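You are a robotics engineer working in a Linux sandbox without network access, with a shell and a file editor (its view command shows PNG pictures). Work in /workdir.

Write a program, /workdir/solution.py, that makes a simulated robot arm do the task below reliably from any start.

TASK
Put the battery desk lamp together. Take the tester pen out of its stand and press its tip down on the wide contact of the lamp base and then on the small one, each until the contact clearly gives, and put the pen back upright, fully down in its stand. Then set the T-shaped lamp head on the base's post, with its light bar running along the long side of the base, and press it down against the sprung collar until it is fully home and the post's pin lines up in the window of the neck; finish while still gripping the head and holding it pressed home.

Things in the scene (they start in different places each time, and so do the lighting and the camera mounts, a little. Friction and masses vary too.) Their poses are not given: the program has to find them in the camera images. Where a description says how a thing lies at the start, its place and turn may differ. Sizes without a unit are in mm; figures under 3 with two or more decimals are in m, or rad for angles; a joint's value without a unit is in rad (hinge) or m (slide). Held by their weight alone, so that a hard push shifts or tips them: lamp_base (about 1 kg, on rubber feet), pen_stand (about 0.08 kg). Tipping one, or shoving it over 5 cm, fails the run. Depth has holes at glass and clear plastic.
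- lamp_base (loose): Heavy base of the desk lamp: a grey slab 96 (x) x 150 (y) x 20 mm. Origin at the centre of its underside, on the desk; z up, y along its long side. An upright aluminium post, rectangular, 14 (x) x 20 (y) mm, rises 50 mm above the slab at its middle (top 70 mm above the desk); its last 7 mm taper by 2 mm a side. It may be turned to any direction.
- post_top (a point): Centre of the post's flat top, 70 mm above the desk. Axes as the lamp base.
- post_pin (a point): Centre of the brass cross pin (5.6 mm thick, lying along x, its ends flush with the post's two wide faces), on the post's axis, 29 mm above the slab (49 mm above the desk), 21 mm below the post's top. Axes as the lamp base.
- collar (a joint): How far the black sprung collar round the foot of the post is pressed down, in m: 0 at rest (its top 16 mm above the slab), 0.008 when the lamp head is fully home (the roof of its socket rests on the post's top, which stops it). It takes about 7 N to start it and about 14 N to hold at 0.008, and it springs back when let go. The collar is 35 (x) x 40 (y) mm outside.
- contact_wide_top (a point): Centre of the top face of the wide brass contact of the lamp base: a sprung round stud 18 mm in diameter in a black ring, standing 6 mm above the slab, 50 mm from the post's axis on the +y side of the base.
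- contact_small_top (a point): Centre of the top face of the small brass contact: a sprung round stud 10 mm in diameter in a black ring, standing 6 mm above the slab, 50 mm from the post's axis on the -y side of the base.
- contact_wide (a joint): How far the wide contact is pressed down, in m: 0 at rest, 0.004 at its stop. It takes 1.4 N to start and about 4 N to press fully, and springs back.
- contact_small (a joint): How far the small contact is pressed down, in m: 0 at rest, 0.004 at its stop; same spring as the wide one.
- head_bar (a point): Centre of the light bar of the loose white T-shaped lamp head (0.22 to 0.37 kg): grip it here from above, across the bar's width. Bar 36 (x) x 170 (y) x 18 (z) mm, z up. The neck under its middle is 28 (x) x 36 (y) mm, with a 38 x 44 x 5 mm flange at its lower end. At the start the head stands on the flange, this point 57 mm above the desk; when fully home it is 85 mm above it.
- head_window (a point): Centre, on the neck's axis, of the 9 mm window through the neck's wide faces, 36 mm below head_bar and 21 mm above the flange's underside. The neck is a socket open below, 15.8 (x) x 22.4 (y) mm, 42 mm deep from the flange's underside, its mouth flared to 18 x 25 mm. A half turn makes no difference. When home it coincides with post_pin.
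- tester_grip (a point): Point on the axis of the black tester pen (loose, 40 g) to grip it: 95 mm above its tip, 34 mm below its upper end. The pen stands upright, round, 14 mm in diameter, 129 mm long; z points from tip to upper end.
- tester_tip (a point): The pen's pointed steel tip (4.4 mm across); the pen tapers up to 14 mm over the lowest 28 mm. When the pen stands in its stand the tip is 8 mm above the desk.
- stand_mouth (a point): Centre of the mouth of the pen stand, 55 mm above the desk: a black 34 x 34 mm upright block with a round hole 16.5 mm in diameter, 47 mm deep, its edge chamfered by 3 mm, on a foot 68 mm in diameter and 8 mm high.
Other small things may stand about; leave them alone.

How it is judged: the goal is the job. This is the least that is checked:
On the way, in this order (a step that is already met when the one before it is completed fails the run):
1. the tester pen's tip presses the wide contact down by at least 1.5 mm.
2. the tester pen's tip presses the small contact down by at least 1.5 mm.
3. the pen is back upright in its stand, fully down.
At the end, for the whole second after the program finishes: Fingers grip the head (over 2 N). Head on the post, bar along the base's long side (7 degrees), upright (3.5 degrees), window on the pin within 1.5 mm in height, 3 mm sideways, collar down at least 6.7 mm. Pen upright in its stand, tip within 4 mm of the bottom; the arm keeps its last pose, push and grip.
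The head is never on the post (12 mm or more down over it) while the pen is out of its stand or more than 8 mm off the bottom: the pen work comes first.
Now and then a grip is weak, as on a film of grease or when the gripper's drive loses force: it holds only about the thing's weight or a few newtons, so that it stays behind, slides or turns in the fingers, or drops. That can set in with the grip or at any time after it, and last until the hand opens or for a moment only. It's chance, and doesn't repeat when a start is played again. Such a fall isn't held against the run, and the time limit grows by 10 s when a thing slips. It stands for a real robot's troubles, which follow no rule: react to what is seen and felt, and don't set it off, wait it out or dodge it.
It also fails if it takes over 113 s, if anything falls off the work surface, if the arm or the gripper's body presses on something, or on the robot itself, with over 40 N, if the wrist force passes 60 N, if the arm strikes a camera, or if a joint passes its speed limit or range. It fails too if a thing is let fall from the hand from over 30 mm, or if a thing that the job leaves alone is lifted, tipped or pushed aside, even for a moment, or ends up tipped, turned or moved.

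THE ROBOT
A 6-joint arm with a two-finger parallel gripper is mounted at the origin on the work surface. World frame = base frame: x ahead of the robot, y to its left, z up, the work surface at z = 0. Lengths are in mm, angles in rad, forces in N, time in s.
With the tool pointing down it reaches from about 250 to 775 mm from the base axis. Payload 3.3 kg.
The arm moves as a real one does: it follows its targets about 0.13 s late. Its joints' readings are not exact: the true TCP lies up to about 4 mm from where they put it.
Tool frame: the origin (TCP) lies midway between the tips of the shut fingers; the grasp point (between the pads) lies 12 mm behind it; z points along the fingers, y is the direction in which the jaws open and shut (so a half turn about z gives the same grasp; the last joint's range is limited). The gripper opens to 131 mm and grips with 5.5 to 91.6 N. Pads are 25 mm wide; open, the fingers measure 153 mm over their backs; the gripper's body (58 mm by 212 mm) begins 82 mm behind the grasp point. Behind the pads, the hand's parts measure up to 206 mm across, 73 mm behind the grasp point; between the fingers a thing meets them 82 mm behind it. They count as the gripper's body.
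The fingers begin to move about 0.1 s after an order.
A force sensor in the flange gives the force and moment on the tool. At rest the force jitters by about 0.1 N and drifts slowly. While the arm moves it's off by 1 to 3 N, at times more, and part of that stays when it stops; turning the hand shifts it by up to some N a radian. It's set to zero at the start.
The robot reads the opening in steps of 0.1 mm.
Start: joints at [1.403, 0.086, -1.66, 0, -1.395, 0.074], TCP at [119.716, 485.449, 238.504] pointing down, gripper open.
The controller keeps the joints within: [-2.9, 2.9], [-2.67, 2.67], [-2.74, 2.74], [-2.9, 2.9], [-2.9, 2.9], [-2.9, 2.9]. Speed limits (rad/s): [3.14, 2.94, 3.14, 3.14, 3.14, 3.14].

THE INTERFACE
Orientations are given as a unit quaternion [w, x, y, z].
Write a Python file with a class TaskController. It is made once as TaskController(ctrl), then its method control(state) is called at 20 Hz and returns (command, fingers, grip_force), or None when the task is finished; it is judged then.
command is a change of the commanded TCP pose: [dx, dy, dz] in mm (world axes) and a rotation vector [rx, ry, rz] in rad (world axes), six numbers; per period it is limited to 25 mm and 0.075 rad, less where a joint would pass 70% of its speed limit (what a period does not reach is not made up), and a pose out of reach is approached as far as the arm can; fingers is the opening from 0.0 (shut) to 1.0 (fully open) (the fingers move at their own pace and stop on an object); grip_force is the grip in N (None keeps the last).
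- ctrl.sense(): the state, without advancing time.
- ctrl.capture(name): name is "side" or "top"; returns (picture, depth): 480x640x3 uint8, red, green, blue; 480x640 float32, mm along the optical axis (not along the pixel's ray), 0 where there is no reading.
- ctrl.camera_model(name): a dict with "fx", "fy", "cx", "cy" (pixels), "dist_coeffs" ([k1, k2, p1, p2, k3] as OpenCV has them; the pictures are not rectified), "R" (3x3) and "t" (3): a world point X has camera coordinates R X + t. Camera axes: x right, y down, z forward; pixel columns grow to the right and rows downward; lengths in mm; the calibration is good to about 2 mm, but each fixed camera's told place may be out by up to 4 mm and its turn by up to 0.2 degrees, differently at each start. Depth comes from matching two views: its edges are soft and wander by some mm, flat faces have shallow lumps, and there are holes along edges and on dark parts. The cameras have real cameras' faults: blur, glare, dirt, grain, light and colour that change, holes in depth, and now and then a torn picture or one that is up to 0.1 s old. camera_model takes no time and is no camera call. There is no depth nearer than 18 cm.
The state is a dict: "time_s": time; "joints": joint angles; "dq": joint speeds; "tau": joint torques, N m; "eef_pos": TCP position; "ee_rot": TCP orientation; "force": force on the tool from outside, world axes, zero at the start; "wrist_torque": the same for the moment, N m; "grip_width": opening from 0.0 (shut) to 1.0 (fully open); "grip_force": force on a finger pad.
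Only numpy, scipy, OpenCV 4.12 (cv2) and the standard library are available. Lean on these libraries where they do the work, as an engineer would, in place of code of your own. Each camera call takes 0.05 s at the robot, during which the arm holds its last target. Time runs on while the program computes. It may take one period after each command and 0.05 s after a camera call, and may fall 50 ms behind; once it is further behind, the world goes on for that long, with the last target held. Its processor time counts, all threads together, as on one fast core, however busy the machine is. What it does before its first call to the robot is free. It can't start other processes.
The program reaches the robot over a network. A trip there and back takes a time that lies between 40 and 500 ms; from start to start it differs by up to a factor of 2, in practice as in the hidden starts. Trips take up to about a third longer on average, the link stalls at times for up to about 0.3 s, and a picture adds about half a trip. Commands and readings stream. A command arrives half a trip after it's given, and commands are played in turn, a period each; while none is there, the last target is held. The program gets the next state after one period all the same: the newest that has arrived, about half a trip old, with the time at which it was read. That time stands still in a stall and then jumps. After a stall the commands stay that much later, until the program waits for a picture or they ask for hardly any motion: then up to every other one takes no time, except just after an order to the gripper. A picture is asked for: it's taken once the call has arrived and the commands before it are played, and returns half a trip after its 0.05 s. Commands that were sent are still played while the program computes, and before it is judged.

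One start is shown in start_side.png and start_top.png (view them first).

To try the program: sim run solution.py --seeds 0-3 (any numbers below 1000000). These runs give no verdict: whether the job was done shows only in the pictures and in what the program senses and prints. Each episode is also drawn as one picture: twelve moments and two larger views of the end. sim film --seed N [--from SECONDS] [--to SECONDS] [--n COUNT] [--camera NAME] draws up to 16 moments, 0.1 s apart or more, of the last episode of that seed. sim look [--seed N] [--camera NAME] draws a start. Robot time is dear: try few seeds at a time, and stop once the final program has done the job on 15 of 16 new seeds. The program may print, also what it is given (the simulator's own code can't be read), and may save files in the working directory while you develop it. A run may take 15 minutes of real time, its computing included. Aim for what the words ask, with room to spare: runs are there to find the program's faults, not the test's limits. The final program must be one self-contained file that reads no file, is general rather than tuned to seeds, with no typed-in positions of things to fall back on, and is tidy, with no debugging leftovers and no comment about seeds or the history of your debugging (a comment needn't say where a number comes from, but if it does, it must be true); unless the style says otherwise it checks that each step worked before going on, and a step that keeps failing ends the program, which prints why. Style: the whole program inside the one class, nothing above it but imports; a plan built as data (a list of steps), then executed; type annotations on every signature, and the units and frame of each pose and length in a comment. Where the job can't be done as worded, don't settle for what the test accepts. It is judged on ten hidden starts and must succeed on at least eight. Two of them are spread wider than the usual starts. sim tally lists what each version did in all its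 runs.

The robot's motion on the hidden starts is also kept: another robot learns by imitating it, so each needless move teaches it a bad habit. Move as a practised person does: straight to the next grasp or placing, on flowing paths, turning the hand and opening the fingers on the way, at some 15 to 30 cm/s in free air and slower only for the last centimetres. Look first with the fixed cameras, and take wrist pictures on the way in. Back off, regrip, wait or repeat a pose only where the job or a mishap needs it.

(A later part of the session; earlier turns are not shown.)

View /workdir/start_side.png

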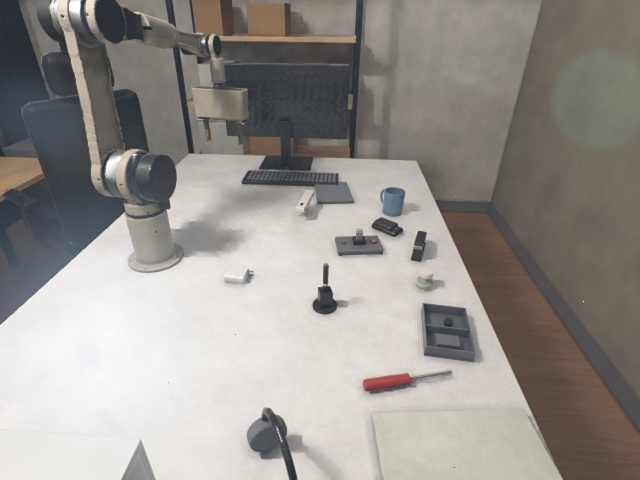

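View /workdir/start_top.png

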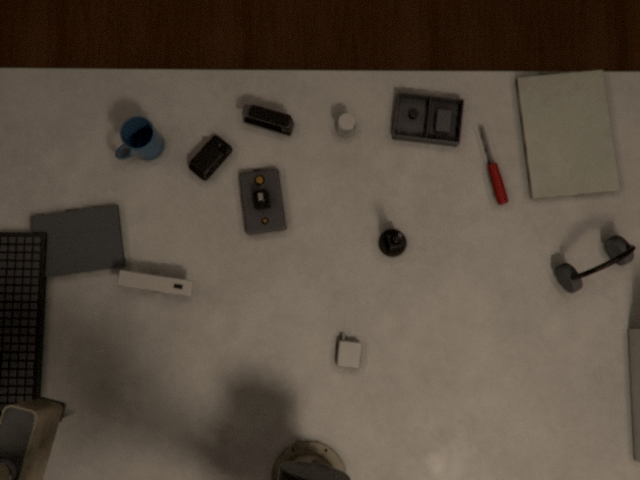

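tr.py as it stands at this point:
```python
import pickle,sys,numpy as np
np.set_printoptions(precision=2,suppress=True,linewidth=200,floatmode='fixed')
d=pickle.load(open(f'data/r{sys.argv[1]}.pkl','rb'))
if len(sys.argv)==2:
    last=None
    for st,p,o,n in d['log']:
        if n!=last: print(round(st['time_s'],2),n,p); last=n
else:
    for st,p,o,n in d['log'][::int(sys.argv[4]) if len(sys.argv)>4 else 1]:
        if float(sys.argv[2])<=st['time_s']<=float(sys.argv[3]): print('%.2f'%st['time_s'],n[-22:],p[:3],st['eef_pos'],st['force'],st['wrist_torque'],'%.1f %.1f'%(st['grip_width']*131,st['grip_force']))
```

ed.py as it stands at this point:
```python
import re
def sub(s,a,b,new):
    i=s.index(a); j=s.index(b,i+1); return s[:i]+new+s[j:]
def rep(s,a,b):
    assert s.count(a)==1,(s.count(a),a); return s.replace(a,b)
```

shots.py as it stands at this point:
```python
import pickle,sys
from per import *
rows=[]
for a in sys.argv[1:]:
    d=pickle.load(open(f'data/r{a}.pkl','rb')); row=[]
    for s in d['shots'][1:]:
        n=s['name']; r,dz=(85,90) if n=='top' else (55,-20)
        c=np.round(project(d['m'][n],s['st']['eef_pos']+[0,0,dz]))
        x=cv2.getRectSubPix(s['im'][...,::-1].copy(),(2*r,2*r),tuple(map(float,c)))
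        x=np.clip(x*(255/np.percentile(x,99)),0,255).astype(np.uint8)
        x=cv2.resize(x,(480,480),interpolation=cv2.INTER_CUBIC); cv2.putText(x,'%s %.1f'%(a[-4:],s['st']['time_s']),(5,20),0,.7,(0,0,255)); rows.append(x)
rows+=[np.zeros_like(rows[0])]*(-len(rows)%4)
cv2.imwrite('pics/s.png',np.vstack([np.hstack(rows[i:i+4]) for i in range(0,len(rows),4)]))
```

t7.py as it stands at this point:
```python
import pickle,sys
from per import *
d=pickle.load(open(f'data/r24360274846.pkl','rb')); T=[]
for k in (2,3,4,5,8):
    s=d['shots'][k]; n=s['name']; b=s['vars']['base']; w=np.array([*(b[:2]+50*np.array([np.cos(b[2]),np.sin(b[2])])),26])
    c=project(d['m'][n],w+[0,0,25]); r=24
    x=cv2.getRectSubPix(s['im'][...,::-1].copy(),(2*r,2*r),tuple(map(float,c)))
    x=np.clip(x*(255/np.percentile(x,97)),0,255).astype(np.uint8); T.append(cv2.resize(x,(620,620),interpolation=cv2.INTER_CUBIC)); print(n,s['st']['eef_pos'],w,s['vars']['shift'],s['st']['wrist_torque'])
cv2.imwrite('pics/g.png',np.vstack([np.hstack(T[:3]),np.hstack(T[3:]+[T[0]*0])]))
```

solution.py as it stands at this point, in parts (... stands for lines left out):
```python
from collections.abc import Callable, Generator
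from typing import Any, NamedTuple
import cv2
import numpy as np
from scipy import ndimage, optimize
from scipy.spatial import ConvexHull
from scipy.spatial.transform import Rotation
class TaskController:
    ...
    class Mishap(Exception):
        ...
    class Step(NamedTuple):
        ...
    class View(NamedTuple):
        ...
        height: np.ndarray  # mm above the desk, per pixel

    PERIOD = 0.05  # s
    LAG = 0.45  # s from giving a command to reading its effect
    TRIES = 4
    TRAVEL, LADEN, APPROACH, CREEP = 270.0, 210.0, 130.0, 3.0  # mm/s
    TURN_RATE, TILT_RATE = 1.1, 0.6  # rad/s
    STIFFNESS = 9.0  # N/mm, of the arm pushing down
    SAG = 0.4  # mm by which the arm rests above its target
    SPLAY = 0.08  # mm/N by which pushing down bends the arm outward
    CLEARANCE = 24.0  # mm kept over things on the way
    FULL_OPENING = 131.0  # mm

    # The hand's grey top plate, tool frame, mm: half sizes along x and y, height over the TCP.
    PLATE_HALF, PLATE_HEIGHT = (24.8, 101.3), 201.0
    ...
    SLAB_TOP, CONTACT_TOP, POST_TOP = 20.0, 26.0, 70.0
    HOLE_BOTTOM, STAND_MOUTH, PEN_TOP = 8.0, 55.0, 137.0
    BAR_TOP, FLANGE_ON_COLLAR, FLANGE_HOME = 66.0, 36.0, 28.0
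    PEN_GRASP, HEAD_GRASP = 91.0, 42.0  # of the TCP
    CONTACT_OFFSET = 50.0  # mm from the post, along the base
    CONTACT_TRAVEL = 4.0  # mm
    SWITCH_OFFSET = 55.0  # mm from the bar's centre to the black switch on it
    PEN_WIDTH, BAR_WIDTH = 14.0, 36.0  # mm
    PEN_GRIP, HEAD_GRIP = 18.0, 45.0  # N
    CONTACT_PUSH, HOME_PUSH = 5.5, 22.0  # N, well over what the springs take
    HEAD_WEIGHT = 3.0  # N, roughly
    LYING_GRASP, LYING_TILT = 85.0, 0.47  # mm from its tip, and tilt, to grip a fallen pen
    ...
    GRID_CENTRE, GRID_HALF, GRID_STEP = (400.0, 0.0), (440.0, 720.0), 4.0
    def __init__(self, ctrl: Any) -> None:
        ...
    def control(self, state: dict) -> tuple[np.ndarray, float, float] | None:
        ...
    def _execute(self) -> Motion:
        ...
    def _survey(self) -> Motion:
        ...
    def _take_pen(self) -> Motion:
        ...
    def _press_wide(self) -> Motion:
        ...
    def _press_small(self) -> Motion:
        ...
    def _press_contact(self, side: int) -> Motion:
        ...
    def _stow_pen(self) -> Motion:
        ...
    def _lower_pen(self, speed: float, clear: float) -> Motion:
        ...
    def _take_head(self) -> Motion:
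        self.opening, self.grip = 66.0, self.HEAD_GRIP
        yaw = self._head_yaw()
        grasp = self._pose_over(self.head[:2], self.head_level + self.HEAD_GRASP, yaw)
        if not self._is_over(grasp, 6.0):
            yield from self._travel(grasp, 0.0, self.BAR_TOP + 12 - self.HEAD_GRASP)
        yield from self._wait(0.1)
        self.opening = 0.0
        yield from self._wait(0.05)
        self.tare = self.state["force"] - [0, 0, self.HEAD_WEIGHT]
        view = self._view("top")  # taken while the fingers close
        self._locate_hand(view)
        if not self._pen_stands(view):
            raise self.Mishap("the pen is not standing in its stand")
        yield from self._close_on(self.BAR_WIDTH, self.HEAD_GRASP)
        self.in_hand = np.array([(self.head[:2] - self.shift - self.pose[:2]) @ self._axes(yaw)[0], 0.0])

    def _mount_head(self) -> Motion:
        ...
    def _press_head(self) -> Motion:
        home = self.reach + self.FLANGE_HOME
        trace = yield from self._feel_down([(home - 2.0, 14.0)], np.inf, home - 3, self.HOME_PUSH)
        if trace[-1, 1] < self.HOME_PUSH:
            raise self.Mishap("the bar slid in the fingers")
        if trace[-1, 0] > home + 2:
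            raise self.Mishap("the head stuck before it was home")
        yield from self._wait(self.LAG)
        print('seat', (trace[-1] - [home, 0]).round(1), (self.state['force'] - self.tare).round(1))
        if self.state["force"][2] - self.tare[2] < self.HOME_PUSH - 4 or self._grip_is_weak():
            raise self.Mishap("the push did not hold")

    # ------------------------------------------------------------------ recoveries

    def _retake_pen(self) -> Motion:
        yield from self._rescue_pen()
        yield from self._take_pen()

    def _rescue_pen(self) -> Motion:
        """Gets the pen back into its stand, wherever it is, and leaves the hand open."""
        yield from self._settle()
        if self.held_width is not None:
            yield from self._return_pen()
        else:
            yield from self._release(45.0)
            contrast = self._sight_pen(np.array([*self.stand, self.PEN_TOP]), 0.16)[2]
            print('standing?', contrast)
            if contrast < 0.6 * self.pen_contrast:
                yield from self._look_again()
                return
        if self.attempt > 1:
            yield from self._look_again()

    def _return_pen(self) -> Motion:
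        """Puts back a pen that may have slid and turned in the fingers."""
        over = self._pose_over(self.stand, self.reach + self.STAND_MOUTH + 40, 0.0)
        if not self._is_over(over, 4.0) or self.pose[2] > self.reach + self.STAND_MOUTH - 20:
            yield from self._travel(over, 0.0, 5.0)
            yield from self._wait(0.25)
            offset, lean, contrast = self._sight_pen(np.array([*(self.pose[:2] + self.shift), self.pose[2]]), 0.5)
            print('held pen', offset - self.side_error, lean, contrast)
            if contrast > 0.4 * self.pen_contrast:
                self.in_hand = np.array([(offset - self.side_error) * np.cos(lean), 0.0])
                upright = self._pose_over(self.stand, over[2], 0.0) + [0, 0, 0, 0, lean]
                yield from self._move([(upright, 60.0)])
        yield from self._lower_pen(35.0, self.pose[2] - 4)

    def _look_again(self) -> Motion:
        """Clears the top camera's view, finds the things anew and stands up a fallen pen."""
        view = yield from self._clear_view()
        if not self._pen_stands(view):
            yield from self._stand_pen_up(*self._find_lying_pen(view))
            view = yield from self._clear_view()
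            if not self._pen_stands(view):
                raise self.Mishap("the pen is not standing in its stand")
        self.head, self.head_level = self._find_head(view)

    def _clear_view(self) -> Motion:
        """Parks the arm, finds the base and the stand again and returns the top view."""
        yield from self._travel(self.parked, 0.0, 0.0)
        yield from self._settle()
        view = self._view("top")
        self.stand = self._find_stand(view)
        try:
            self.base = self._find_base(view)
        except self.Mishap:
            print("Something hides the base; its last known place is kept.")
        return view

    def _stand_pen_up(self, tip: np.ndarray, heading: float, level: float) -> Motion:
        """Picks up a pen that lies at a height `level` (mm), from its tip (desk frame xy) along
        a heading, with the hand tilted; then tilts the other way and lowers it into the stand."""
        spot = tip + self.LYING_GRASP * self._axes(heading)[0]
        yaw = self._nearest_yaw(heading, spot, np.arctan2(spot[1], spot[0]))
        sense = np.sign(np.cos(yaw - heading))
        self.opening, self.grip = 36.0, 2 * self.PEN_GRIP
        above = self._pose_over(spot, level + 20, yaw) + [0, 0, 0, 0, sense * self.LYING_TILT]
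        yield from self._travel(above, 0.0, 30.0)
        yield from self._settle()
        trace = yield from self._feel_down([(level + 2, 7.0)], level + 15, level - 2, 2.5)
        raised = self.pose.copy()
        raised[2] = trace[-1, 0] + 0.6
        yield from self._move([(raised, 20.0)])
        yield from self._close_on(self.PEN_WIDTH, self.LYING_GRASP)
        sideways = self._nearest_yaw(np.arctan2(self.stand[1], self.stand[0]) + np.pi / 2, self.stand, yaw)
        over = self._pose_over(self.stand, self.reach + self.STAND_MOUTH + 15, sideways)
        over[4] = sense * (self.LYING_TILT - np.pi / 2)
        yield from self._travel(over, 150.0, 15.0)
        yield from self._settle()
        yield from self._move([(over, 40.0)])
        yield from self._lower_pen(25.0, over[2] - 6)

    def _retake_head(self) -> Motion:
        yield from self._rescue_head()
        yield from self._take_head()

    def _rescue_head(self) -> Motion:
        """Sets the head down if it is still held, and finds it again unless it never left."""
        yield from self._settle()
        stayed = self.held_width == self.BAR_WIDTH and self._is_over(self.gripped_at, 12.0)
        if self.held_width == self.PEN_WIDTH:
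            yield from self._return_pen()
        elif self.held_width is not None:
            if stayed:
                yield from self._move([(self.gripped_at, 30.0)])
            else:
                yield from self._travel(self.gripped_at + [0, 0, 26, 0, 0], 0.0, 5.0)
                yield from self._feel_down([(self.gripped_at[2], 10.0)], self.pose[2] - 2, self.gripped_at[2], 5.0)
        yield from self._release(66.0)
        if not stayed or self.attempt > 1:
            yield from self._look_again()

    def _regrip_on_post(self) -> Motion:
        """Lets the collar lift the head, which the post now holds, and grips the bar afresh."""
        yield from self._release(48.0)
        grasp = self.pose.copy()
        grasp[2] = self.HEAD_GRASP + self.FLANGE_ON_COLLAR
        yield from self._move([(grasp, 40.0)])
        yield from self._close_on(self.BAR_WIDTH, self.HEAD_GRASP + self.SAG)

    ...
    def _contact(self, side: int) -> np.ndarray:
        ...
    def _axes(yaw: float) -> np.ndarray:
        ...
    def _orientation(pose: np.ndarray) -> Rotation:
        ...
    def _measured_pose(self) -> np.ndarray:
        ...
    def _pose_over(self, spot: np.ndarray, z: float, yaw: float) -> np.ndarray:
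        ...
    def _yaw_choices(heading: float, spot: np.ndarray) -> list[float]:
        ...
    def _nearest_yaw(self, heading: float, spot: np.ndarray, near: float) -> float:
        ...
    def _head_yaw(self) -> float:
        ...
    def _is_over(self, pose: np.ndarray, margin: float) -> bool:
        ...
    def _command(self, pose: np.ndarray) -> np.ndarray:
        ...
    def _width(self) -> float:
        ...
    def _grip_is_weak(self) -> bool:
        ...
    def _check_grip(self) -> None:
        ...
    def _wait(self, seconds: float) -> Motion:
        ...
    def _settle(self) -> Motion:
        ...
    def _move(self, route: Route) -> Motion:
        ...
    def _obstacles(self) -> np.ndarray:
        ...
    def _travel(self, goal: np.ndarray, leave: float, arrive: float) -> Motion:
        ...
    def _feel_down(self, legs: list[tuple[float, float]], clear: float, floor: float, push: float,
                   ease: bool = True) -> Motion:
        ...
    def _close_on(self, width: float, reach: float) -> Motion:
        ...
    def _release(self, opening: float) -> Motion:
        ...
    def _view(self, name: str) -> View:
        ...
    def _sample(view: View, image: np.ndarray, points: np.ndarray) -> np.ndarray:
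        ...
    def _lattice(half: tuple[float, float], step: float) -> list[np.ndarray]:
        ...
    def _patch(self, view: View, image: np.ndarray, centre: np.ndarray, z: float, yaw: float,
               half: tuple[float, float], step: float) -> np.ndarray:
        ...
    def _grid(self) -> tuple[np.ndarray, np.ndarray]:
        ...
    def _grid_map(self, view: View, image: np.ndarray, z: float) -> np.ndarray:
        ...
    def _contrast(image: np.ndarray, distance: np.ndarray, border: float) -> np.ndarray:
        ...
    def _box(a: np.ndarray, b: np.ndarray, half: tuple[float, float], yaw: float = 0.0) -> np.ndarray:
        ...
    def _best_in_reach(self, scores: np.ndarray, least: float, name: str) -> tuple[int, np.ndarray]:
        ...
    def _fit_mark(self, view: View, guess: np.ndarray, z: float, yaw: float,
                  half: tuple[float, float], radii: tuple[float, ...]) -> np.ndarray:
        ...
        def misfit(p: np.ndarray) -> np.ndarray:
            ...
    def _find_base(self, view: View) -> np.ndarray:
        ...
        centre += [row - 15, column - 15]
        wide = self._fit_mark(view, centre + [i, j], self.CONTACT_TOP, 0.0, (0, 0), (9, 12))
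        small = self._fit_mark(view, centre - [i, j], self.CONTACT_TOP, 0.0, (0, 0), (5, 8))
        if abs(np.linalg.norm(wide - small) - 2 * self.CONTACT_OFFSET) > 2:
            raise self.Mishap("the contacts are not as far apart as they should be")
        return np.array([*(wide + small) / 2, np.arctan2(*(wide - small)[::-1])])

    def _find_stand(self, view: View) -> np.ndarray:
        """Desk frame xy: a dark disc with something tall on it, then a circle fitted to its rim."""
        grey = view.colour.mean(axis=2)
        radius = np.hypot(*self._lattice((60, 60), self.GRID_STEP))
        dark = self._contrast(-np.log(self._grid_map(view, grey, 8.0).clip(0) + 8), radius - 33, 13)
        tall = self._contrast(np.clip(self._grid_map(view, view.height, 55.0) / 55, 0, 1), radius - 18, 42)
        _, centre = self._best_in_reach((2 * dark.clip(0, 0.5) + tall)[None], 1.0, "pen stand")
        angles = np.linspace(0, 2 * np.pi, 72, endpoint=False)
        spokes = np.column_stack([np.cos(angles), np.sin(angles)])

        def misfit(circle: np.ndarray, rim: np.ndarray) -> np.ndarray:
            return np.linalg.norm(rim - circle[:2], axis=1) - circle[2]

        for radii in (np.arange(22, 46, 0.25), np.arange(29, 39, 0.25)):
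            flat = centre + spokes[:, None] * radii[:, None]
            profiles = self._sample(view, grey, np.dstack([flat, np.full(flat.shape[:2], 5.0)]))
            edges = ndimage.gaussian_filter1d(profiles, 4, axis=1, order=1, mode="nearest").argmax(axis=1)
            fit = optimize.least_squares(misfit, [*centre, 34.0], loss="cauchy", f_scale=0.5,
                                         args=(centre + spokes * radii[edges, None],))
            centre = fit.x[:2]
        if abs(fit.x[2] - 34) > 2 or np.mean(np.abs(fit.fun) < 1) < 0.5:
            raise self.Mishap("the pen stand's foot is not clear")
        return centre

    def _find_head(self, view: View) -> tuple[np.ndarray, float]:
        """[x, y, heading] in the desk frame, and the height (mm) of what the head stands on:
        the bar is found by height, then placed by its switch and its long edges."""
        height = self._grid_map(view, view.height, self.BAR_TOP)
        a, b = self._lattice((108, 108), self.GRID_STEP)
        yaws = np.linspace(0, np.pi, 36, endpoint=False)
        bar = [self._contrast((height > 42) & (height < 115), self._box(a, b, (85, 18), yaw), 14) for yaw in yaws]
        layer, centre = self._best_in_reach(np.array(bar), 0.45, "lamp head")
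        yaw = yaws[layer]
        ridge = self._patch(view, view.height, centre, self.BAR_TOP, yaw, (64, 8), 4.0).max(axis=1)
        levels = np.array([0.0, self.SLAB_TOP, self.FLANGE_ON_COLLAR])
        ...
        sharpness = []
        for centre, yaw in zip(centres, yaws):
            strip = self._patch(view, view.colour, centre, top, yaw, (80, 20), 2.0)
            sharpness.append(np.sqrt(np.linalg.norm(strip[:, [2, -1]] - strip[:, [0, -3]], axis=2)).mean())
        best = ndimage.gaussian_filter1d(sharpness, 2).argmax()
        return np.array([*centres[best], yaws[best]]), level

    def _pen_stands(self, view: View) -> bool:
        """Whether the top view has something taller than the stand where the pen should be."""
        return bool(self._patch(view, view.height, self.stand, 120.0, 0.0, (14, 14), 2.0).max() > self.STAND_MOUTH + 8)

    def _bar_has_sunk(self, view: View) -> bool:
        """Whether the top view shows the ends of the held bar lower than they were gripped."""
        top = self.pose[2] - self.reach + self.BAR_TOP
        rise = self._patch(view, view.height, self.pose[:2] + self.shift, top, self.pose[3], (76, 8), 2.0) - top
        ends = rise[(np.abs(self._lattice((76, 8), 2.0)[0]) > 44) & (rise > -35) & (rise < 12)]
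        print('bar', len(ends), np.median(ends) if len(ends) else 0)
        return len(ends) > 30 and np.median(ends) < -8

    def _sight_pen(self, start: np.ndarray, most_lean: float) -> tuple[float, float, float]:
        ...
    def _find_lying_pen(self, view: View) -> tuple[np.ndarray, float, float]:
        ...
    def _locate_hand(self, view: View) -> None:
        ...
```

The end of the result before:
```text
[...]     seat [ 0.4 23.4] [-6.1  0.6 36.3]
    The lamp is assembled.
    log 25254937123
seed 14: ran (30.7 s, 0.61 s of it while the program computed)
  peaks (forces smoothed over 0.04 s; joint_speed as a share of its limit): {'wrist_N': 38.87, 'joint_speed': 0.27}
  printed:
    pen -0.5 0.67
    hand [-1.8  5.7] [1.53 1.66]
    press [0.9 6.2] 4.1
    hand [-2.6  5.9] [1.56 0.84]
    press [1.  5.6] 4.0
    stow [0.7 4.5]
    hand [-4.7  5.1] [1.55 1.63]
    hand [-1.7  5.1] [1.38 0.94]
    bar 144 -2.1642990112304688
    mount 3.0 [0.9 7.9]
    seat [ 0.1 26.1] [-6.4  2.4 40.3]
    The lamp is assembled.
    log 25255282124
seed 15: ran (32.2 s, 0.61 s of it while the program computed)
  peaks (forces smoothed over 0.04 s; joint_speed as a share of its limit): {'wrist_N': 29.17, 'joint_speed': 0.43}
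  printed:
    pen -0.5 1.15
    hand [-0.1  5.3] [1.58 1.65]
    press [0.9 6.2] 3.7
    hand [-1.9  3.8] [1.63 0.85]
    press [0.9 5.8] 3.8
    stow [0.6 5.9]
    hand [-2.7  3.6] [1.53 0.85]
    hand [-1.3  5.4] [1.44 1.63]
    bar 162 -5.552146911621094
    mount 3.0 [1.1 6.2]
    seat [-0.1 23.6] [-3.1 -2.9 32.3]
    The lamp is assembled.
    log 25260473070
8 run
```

```bash
cd /workdir; python3 tr.py 25255282124 27.5 40 2 | tail -9; cat > inj.py <<'E'
_B2=TaskController
class TaskController(_B2):
    n=0; k=0
    def control(s,st):
        r=super().control(st)
        if r is None: return r
        if s.log[-1][3].startswith(WHERE) and s.k==0:
            s.n+=1
            if s.n==WHEN: s.k=1; s.w=s.held_width; print('INJECT',st['time_s'])
        if 0<s.k<=DUR:
            s.k+=1; return r[0],(s.w+GAP)/131,r[2]
        return r
E
cat > goi.sh <<'E'
(cat solution.py wrap.py; echo "WHERE='$2';WHEN=$3;DUR=${4:-6};GAP=${5:-1.5}"; cat inj.py) > devi.py; sim run devi.py --seeds $1 2>&1 | grep -vE "^    (hand|bar|pen) " | tee -a runs_inj.txt
E
bash goi.sh 8-10 press_wide 30
```

```text
28.37 press_head>feel_down [528.26 -95.96  68.60] [529.18 -96.12  72.09] [-3.31  0.89 11.08] [ 0.18  0.69 -0.02] 35.7 45.0
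28.47 press_head>feel_down [527.99 -95.90  68.30] [529.15 -96.13  71.07] [-4.10  1.55 18.51] [0.29 0.92 0.01] 35.7 45.0
28.56 press_head>feel_down [527.72 -95.85  68.00] [529.17 -96.12  71.07] [-3.97  1.86 18.73] [ 0.31  0.90 -0.00] 35.7 45.0
28.67 press_head>feel_down [527.61 -95.83  67.97] [529.17 -96.13  71.03] [-4.83  1.95 23.81] [0.40 1.14 0.00] 35.7 45.0
28.76 press_head>wait [527.61 -95.83  67.97] [529.19 -96.13  71.00] [-5.42  1.94 26.48] [ 0.46  1.26 -0.00] 35.7 45.0
28.87 press_head>wait [527.61 -95.83  67.97] [529.18 -96.13  70.95] [-6.13  2.60 33.24] [ 0.57  1.43 -0.03] 35.7 45.0
28.97 press_head>wait [527.61 -95.83  67.97] [529.17 -96.13  70.90] [-6.88  2.78 37.44] [0.64 1.59 0.00] 35.7 45.0
29.06 press_head>wait [527.61 -95.83  67.97] [529.20 -96.12  70.90] [-6.93  2.42 38.13] [ 0.67  1.62 -0.00] 35.7 45.0
29.17  [527.61 -95.83  67.97] [529.22 -96.12  70.91] [-6.97  2.84 37.95] [ 0.68  1.64 -0.01] 35.7 45.0
seed 8: ran (19.52 s, 1.07 s of it while the program computed)
  peaks (forces smoothed over 0.04 s; joint_speed as a share of its limit): {'wrist_N': 2.49, 'joint_speed': 0.26}
  printed:
    INJECT 8.3667
    weak 8.6667 0.11346581974066794
    8.8 s, trying to press the wide contact: the grip went weak
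    standing? 0.00041229828
    13.6 s, trying to press the wide contact: the pen stand's foot is not clear
    standing? -0.0005796059
    15.8 s, trying to press the wide contact: the pen stand's foot is not clear
    standing? -0.0013627384
    18.1 s, trying to press the wide contact: the pen stand's foot is not clear
    Giving up: could not press the wide contact in 4 tries.
    log 25412793892
seed 9: ran (65.63 s, 1.4 s of it while the program computed)
  peaks (forces smoothed over 0.04 s; joint_speed as a share of its limit): {'wrist_N': 24.85, 'joint_speed': 0.66}
  printed:
    INJECT 7.9
    weak 8.15 0.0
    8.3 s, trying to press the wide contact: the grip went weak
    standing? 0.0015435633
    lying [ 628. -192.] (0.8983991742134094, np.float64(1.2017304763960306), -86, 0) 0.8983991742134094 0.7788136005401611
    stow [-1.7  2.7]
    press [0.9 7.3] 4.1
    press [1.  7.7] 4.0
    stow [0.7 6.2]
    mount 3.0 [0.6 6.4]
    seat [ 0.4 23.2] [-5.5  2.1 26.6]
    The lamp is assembled.
    log 25413265838
seed 10: ran (97.08 s, 4.04 s of it while the program computed)
  peaks (forces smoothed over 0.04 s; joint_speed as a share of its limit): {'wrist_N': 29.37, 'joint_speed': 0.42}
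  printed:
    INJECT 6.4833
    weak 6.7833 0.5337510164827108
    6.9 s, trying to press the wide contact: the grip went weak
    standing? -0.000779919
    lying [508.  64.] (0.9244654178619385, np.float64(5.235987755982988), -84, 1) 0.8298230171203613 0.9244654178619385
    weak 23.0083 6.491558700799942
    23.2 s, trying to press the wide contact: the grip went weak
    held pen -0.5 0.44500000000000084 0.0008376163
    stow [-3.1  0.6]
    lying [324. 184.] (0.9069485664367676, np.float64(0.10726646259971649), -82, 0) 0.9069485664367676 0.813132107257843
    stow [-0.4  2.5]
    weak 60.3167 5.618358850479126
    60.5 s, trying to press the wide contact: the grip went weak
    held pen 2.5 -0.019999999999999574 0.40093747
    stow [ 3.4 13.5]
    press [1.1 6.8] 4.2
    press [1.  6.5] 4.1
    stow [0.7 5.7]
    mount 3.0 [0.7 7.4]
    seat [ 0.4 22.1] [-4.4 -2.1 31.8]
    The lamp is assembled.
    log 25412849604
seed 8 drawn, picture: /workdir/pics/film_38_8.png
seed 9 drawn, picture: /workdir/pics/film_38_9.png
seed 10 drawn, picture: /workdir/pics/film_38_10.png
3 run
```

```bash
cd /workdir; cat > full.py <<'E'
import pickle,sys,cv2,numpy as np
T=[]
for a in sys.argv[1:]:
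    d=pickle.load(open(f'data/r{a}.pkl','rb'))
    for s in d['shots']:
        n=d['log'][min(s['i'],len(d['log'])-1)][3]
        if s['name']=='top' and np.linalg.norm(s['st']['eef_pos']-[120,485,238])<10 and s['i']>2:
            x=s['im'][100:420,60:560,::-1]; x=np.clip(x*(255/np.percentile(x,99)),0,255).astype(np.uint8); x=cv2.resize(x,None,fx=1.25,fy=1.25,interpolation=cv2.INTER_CUBIC)
            cv2.putText(x,'%s %.1f'%(a[-4:],s['st']['time_s']),(5,20),0,.7,(0,0,255)); T.append(x)
T+=[T[0]*0]*(-len(T)%3)
cv2.imwrite('pics/g.png',np.vstack([np.hstack(T[i:i+3]) for i in range(0,len(T),3)]))
E
python3 full.py 25412793892 25413265838 25412849604; python3 tr.py 25413265838 | cut -c1-170 | sed -n 5,32p; sim film --seed 9 --from 15 --to 36 --n 16
```

View /workdir/pics/g.png

```text
6.45 press_wide>press_contact>travel>move [ 403.16 -350.73   91.02    0.00    0.00]
8.3 retake_pen>rescue_pen>settle>wait [ 459.51 -139.65  138.61    0.00    0.00]
8.85 retake_pen>rescue_pen>release [ 459.51 -139.65  138.61    0.00    0.00]
9.1 retake_pen>rescue_pen>look_again>clear_view>travel>move [ 459.35 -139.34  138.66    0.00    0.00]
12.39 retake_pen>rescue_pen>look_again>clear_view>settle>wait [119.62 485.24 238.10   1.33   0.00]
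12.94 retake_pen>rescue_pen>look_again>stand_pen_up>travel>move [119.82 484.97 238.03   1.33   0.00]
17.57 retake_pen>rescue_pen>look_again>stand_pen_up>settle>wait [ 622.39 -198.25   20.00    1.20    0.47]
18.12 retake_pen>rescue_pen>look_again>stand_pen_up>feel_down [ 622.39 -198.25   19.65    1.20    0.47]
20.48 retake_pen>rescue_pen>look_again>stand_pen_up>move [ 622.39 -198.25    5.48    1.20    0.47]
20.93 retake_pen>rescue_pen>look_again>stand_pen_up>close_on [ 622.39 -198.25    6.96    1.20    0.47]
21.32 retake_pen>rescue_pen>look_again>stand_pen_up>travel>move [ 622.39 -198.25    6.97    1.20    0.47]
25.93 retake_pen>rescue_pen>look_again>stand_pen_up>settle>wait [ 400.74 -349.12  155.00    0.87   -1.10]
26.48 retake_pen>rescue_pen>look_again>stand_pen_up>move [ 400.74 -349.12  155.00    0.87   -1.10]
26.88 retake_pen>rescue_pen>look_again>stand_pen_up>lower_pen>feel_down [ 400.74 -349.12  153.75    0.87   -1.10]
30.62 retake_pen>rescue_pen>look_again>stand_pen_up>lower_pen>release [ 400.74 -349.12   90.45    0.87   -1.10]
30.93 retake_pen>rescue_pen>look_again>clear_view>travel>move [ 400.74 -349.12   90.47    0.87   -1.10]
35.33 retake_pen>rescue_pen>look_again>clear_view>settle>wait [119.62 485.24 238.10   1.33   0.00]
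35.88 retake_pen>take_pen>travel>move [119.73 484.91 238.07   1.33   0.00]
40.83 retake_pen>take_pen>close_on [ 400.57 -349.53   91.00    0.00    0.00]
41.28 press_wide>press_contact>travel>move [ 400.57 -349.53   91.02    0.00    0.00]
43.68 press_wide>press_contact>feel_down [470.40 -99.10 113.20   0.00   0.00]
44.73 press_small>press_contact>travel>move [470.40 -99.10 104.71   0.00   0.00]
46.57 press_small>press_contact>feel_down [569.71 -81.89 113.99   0.00   0.00]
47.73 stow_pen>travel>move [569.71 -81.89 104.79   0.00   0.00]
50.07 stow_pen>lower_pen>feel_down [ 400.57 -349.53  130.25    0.00    0.00]
51.48 stow_pen>lower_pen>release [ 400.57 -349.53   90.87    0.00    0.00]
51.73 take_head>travel>move [ 400.57 -349.53   90.88    0.00    0.00]
55.98 take_head>wait [463.71 353.96  42.00   1.14   0.00]
picture: /workdir/pics/part_0_9.png
```

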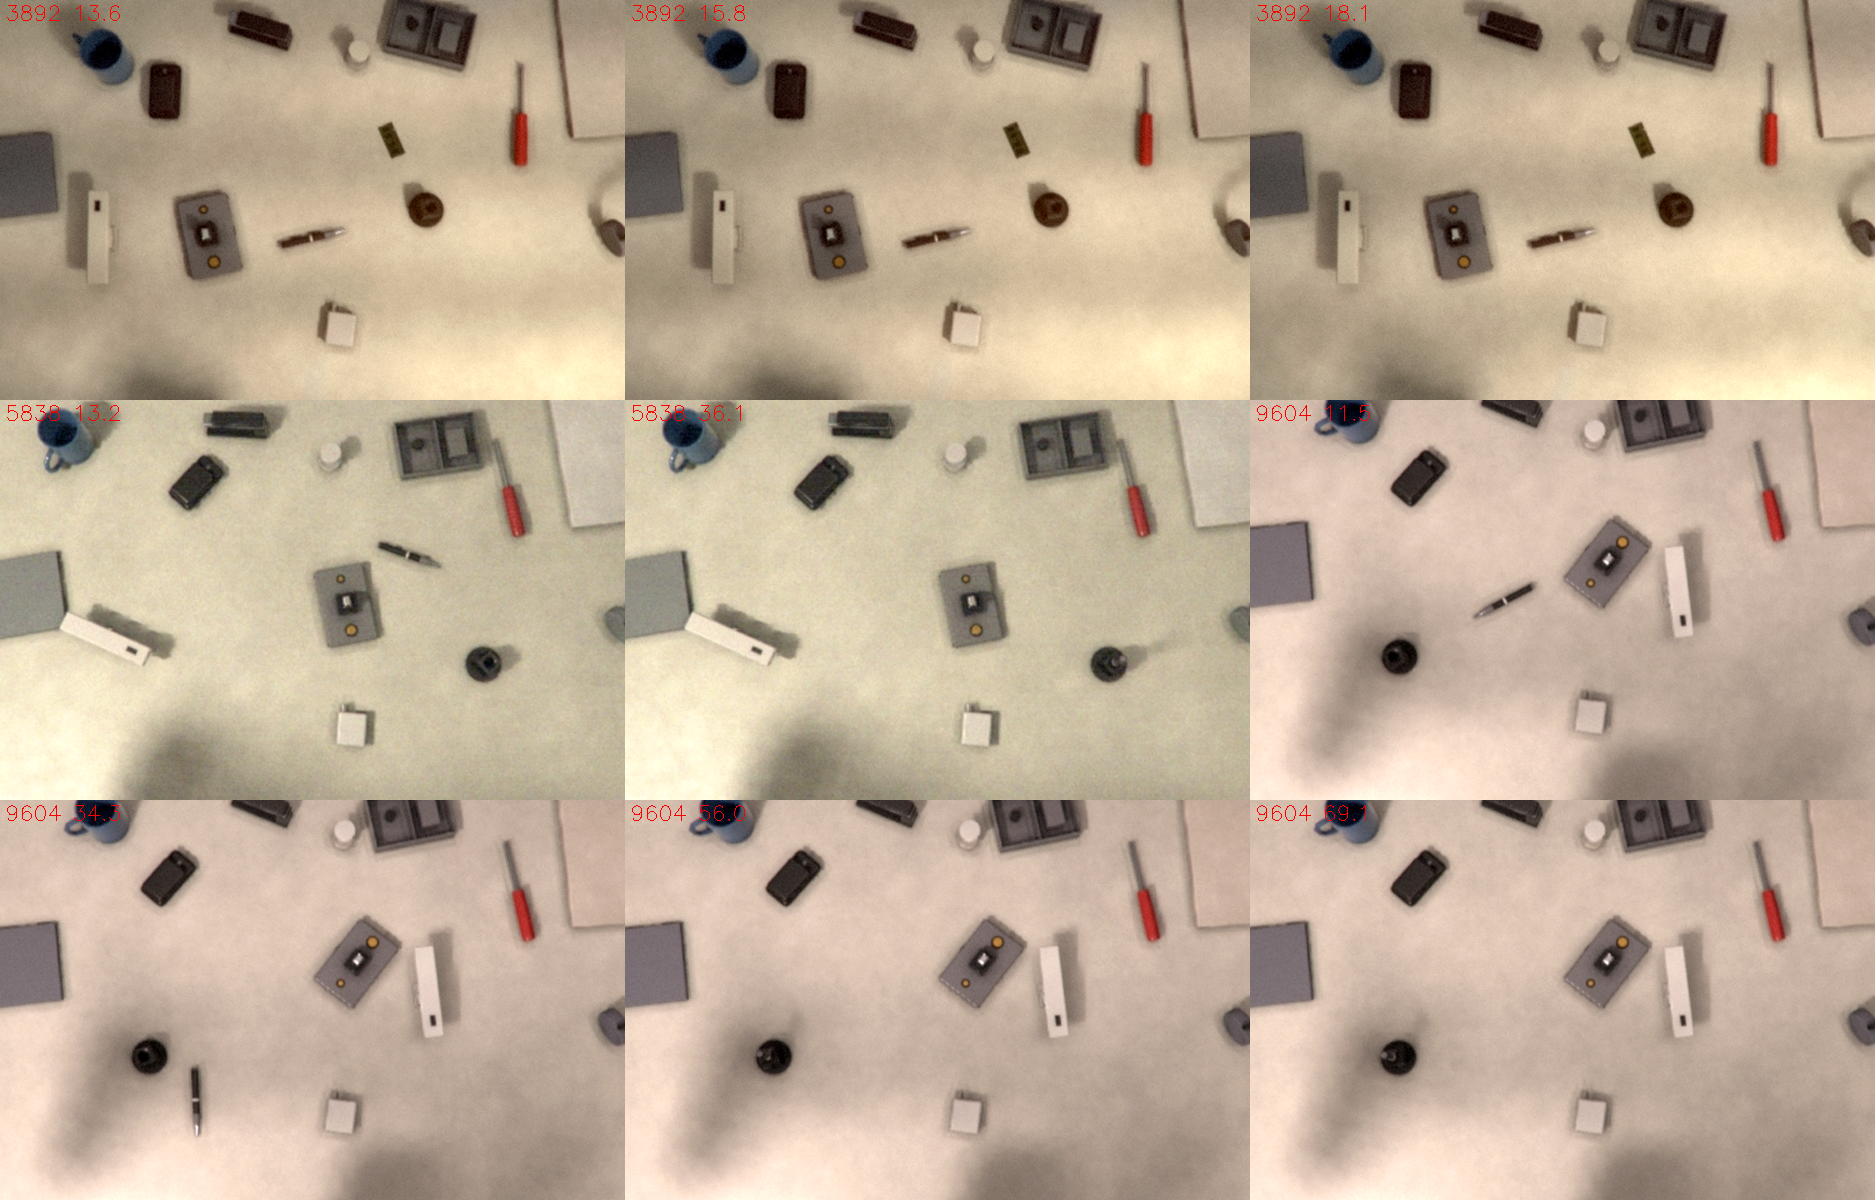

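```bash
cd /workdir; cat > p4.py <<'E'
from ed import *
s=open('solution.py').read()
s=sub(s,"    def _rescue_pen","    def _return_pen",'''    def _rescue_pen(self) -> Motion:
        """Gets the pen back into its stand, wherever it is, and leaves the hand open."""
        yield from self._settle()
        if self.held_width is None:
            yield from self._release(45.0)
        else:
            yield from self._put_down()
        if self.attempt > 1 or not (self._is_over(self._pose_over(self.stand, 0.0, 0.0), 15.0)
                                    and self.pose[2] < self.PEN_TOP or self._pen_shows()):
            yield from self._look_again()

    def _put_down(self) -> Motion:
        """Puts the held thing back where it was taken from, and lets go."""
        if self.held_width == self.PEN_WIDTH and self.gripped_at[4] == 0:
            yield from self._return_pen()
            return
        if self._is_over(self.gripped_at, 12.0):
            yield from self._move([(self.gripped_at, 30.0)])
        else:
            yield from self._travel(self.gripped_at + [0, 0, 26, 0, 0], 0.0, 5.0)
            yield from self._feel_down([(self.gripped_at[2], 12.0)], self.pose[2] - 2, self.gripped_at[2] + 1, 5.0)
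        yield from self._release(self.held_width + 30)

''')
s=sub(s,"    def _look_again","    def _stand_pen_up",'''    def _look_again(self) -> Motion:
        """Clears the top camera's view, finds the things anew and stands up a fallen pen."""
        yield from self._travel(self.parked, 0.0, 0.0)
        yield from self._settle()
        view = self._view("top")
        self.stand = self._fit_stand(view, self._stand_candidates(view, self.stand)[0])
        try:
            self.base = self._find_base(view)
        except self.Mishap:
            print("Something hides the base; its last known place is kept.")
        self.head, self.head_level = self._find_head(view)
        if not self._pen_stands(view) and not self._pen_shows():
            yield from self._stand_pen_up(*self._find_lying_pen(view))

''')
s=rep(s,"""        yield from self._close_on(self.PEN_WIDTH, self.LYING_GRASP)
""","""        yield from self._close_on(self.PEN_WIDTH, self.LYING_GRASP)
        self.slipped = True  # carry on if the grip weakens: the pen then swings tip down, as wanted
""")
s=sub(s,"    def _rescue_head","    def _regrip_on_post",'''    def _rescue_head(self) -> Motion:
        """Sets the head down if it is still held, and finds it again unless it never left."""
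        yield from self._settle()
        stayed = self.held_width == self.BAR_WIDTH and self._is_over(self.gripped_at, 12.0)
        if self.held_width is None:
            yield from self._release(66.0)
        else:
            yield from self._put_down()
        if not stayed or self.attempt > 1:
            yield from self._look_again()

''')
s=sub(s,"    def _find_stand","        angles = np.linspace",'''    def _find_stand(self, view: View) -> np.ndarray:
        """Desk frame xy of the stand with the pen in it."""
        for guess in self._stand_candidates(view, None):
            try:
                stand = self._fit_stand(view, guess)
            except self.Mishap:
                continue
            if self._pen_stands(view, stand):
                return stand
        raise self.Mishap("the pen in its stand is not to be seen")

    def _stand_candidates(self, view: View, near: np.ndarray | None) -> list[np.ndarray]:
        """Desk frame xy of dark discs with something tall on them, the likeliest first; if `near`
        is given, only of those close to it."""
        radius = np.hypot(*self._lattice((60, 60), self.GRID_STEP))
        shade = np.log(self._grid_map(view, view.colour.mean(axis=2), 8.0).clip(0) + 8)
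        tall = np.clip(self._grid_map(view, view.height, self.STAND_MOUTH) / self.STAND_MOUTH, 0, 1)
        score = 2 * self._contrast(-shade, radius - 33, 13).clip(0, 0.5) + self._contrast(tall, radius - 18, 42)
        places, found = np.dstack(self._grid()), []
        if near is not None:
            score[np.linalg.norm(places - near, axis=2) > 50] = 0
        for _ in range(4):
            found.append(self._best_in_reach(score[None], 0.0, "pen stand")[1])
            score[np.linalg.norm(places - found[-1], axis=2) < 40] = 0
        return found

    def _fit_stand(self, view: View, centre: np.ndarray) -> np.ndarray:
        """Desk frame xy of the stand near a guess: a circle fitted to the rim of its foot."""
        grey = view.colour.mean(axis=2)
''')
s=sub(s,"    def _pen_stands","    def _bar_has_sunk",'''    def _pen_stands(self, view: View, stand: np.ndarray) -> bool:
        """Whether the top view has something taller than the stand over its desk frame xy."""
        return bool(self._patch(view, view.height, stand, 120.0, 0.0, (14, 14), 2.0).max() > self.STAND_MOUTH + 8)

    def _pen_shows(self) -> bool:
        """Whether a new side view shows the pen in its stand."""
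        return self._sight_pen(np.array([*self.stand, self.PEN_TOP]), 0.16)[2] > 0.6 * self.pen_contrast

''')
s=s.replace("self._pen_stands(view)","self._pen_stands(view, self.stand)")
s=rep(s,"STIFFNESS = 9.0","STIFFNESS = 11.0")
s=rep(s,"[(home - 2.0, 14.0)]","[(home - 1.8, 14.0)]")
open('solution.py','w').write(s)
E
python3 p4.py; bash goi.sh 8-8 press_wide 30;  bash goi.sh 9-11 mount_head 22 6 0.6; bash goi.sh 12-13 mount_head 36 6 0.6;
```

```text
seed 8: ran (60.52 s, 1.56 s of it while the program computed)
  peaks (forces smoothed over 0.04 s; joint_speed as a share of its limit): {'wrist_N': 31.66, 'joint_speed': 0.27}
  printed:
    INJECT 8.075
    weak 8.375 0.0
    8.5 s, trying to press the wide contact: the grip went weak
    lying [452. -16.] (0.8596435189247131, np.float64(1.852595714594046), -87, 1) 0.8596435189247131 0.7735145092010498
    stow [-0.8  2.4]
    press [ 2.4 11.9] 2.7
    press [2.5 9.6] 2.5
    stow [0.7 5.2]
    mount 3.0 [0.7 6.6]
    seat [ 0.3 22.2] [-6.7 -1.3 33.4]
    The lamp is assembled.
    log 25922582635
seed 8 drawn, picture: /workdir/pics/film_39_8.png
1 run
seed 9: ran (34.71 s, 2.84 s of it while the program computed)
  peaks (forces smoothed over 0.04 s; joint_speed as a share of its limit): {'wrist_N': 6.43, 'joint_speed': 0.31}
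  printed:
    press [0.7 7.1] 4.2
    press [0.8 6.5] 4.2
    stow [0.6 2.5]
    INJECT 22.825
    weak 23.075 1.4871302247047424
    23.6 s, trying to set the head on the post: it slipped out of the fingers
    27.5 s, trying to set the head on the post: the lamp head is not to be seen
    30.0 s, trying to set the head on the post: the lamp head is not to be seen
    32.6 s, trying to set the head on the post: the lamp head is not to be seen
    Giving up: could not set the head on the post in 4 tries.
    log 26099644827
seed 10: ran (35.95 s, 2.92 s of it while the program computed)
  peaks (forces smoothed over 0.04 s; joint_speed as a share of its limit): {'wrist_N': 6.44, 'joint_speed': 0.42}
  printed:
    press [1.  5.8] 4.2
    press [0.9 6.8] 3.9
    stow [0.6 5.4]
    INJECT 22.525
    weak 22.825 0.0
    23.8 s, trying to set the head on the post: it slipped out of the fingers
    28.8 s, trying to set the head on the post: the lamp head is not to be seen
    31.4 s, trying to set the head on the post: the lamp head is not to be seen
    34.0 s, trying to set the head on the post: the lamp head is not to be seen
    Giving up: could not set the head on the post in 4 tries.
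    log 26098897278
seed 11: ran (48.24 s, 3.17 s of it while the program computed)
  peaks (forces smoothed over 0.04 s; joint_speed as a share of its limit): {'wrist_N': 29.74, 'joint_speed': 0.46}
  printed:
    weak 9.2417 13.436501026153564
    9.4 s, trying to press the wide contact: the grip went weak
    held pen 2.0 0.025000000000000466 0.8458348
    stow [ 3.5 15.7]
    press [0.7 5.6] 4.2
    press [0.7 6.3] 4.1
    stow [0.3 2.1]
    INJECT 35.1
    weak 35.45 0.03662373579572886
    36.0 s, trying to set the head on the post: it slipped out of the fingers
    40.7 s, trying to set the head on the post: the lamp head is not to be seen
    43.6 s, trying to set the head on the post: the lamp head is not to be seen
    46.2 s, trying to set the head on the post: the lamp head is not to be seen
    Giving up: could not set the head on the post in 4 tries.
    log 26098682416
seed 9 drawn, picture: /workdir/pics/film_42_9.png
seed 10 drawn, picture: /workdir/pics/film_42_10.png
seed 11 drawn, picture: /workdir/pics/film_42_11.png
3 run
seed 12: ran (34.2 s, 1.7 s of it while the program computed)
  peaks (forces smoothed over 0.04 s; joint_speed as a share of its limit): {'wrist_N': 7.88, 'joint_speed': 0.22}
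  printed:
    press [0.9 5.5] 3.8
    press [0.7 5.8] 4.1
    stow [0.6 5. ]
    INJECT 22.2667
    weak 22.5667 0.00036573285797203425
    23.5 s, trying to set the head on the post: it slipped out of the fingers
    28.0 s, trying to set the head on the post: the lamp head is not to be seen
    30.2 s, trying to set the head on the post: the lamp head is not to be seen
    32.5 s, trying to set the head on the post: the lamp head is not to be seen
    Giving up: could not set the head on the post in 4 tries.
    log 26221986455
seed 13: ran (34.44 s, 2.73 s of it while the program computed)
  peaks (forces smoothed over 0.04 s; joint_speed as a share of its limit): {'wrist_N': 5.16, 'joint_speed': 0.27}
  printed:
    press [0.9 5.7] 4.2
    press [0.8 5.6] 3.8
    stow [0.6 3.5]
    INJECT 21.4333
    weak 21.7833 0.0
    22.7 s, trying to set the head on the post: it slipped out of the fingers
    27.4 s, trying to set the head on the post: the lamp head is not to be seen
    30.0 s, trying to set the head on the post: the lamp head is not to be seen
    32.5 s, trying to set the head on the post: the lamp head is not to be seen
    Giving up: could not set the head on the post in 4 tries.
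    log 26221700011
seed 12 drawn, picture: /workdir/pics/film_44_12.png
seed 13 drawn, picture: /workdir/pics/film_44_13.png
2 run
```

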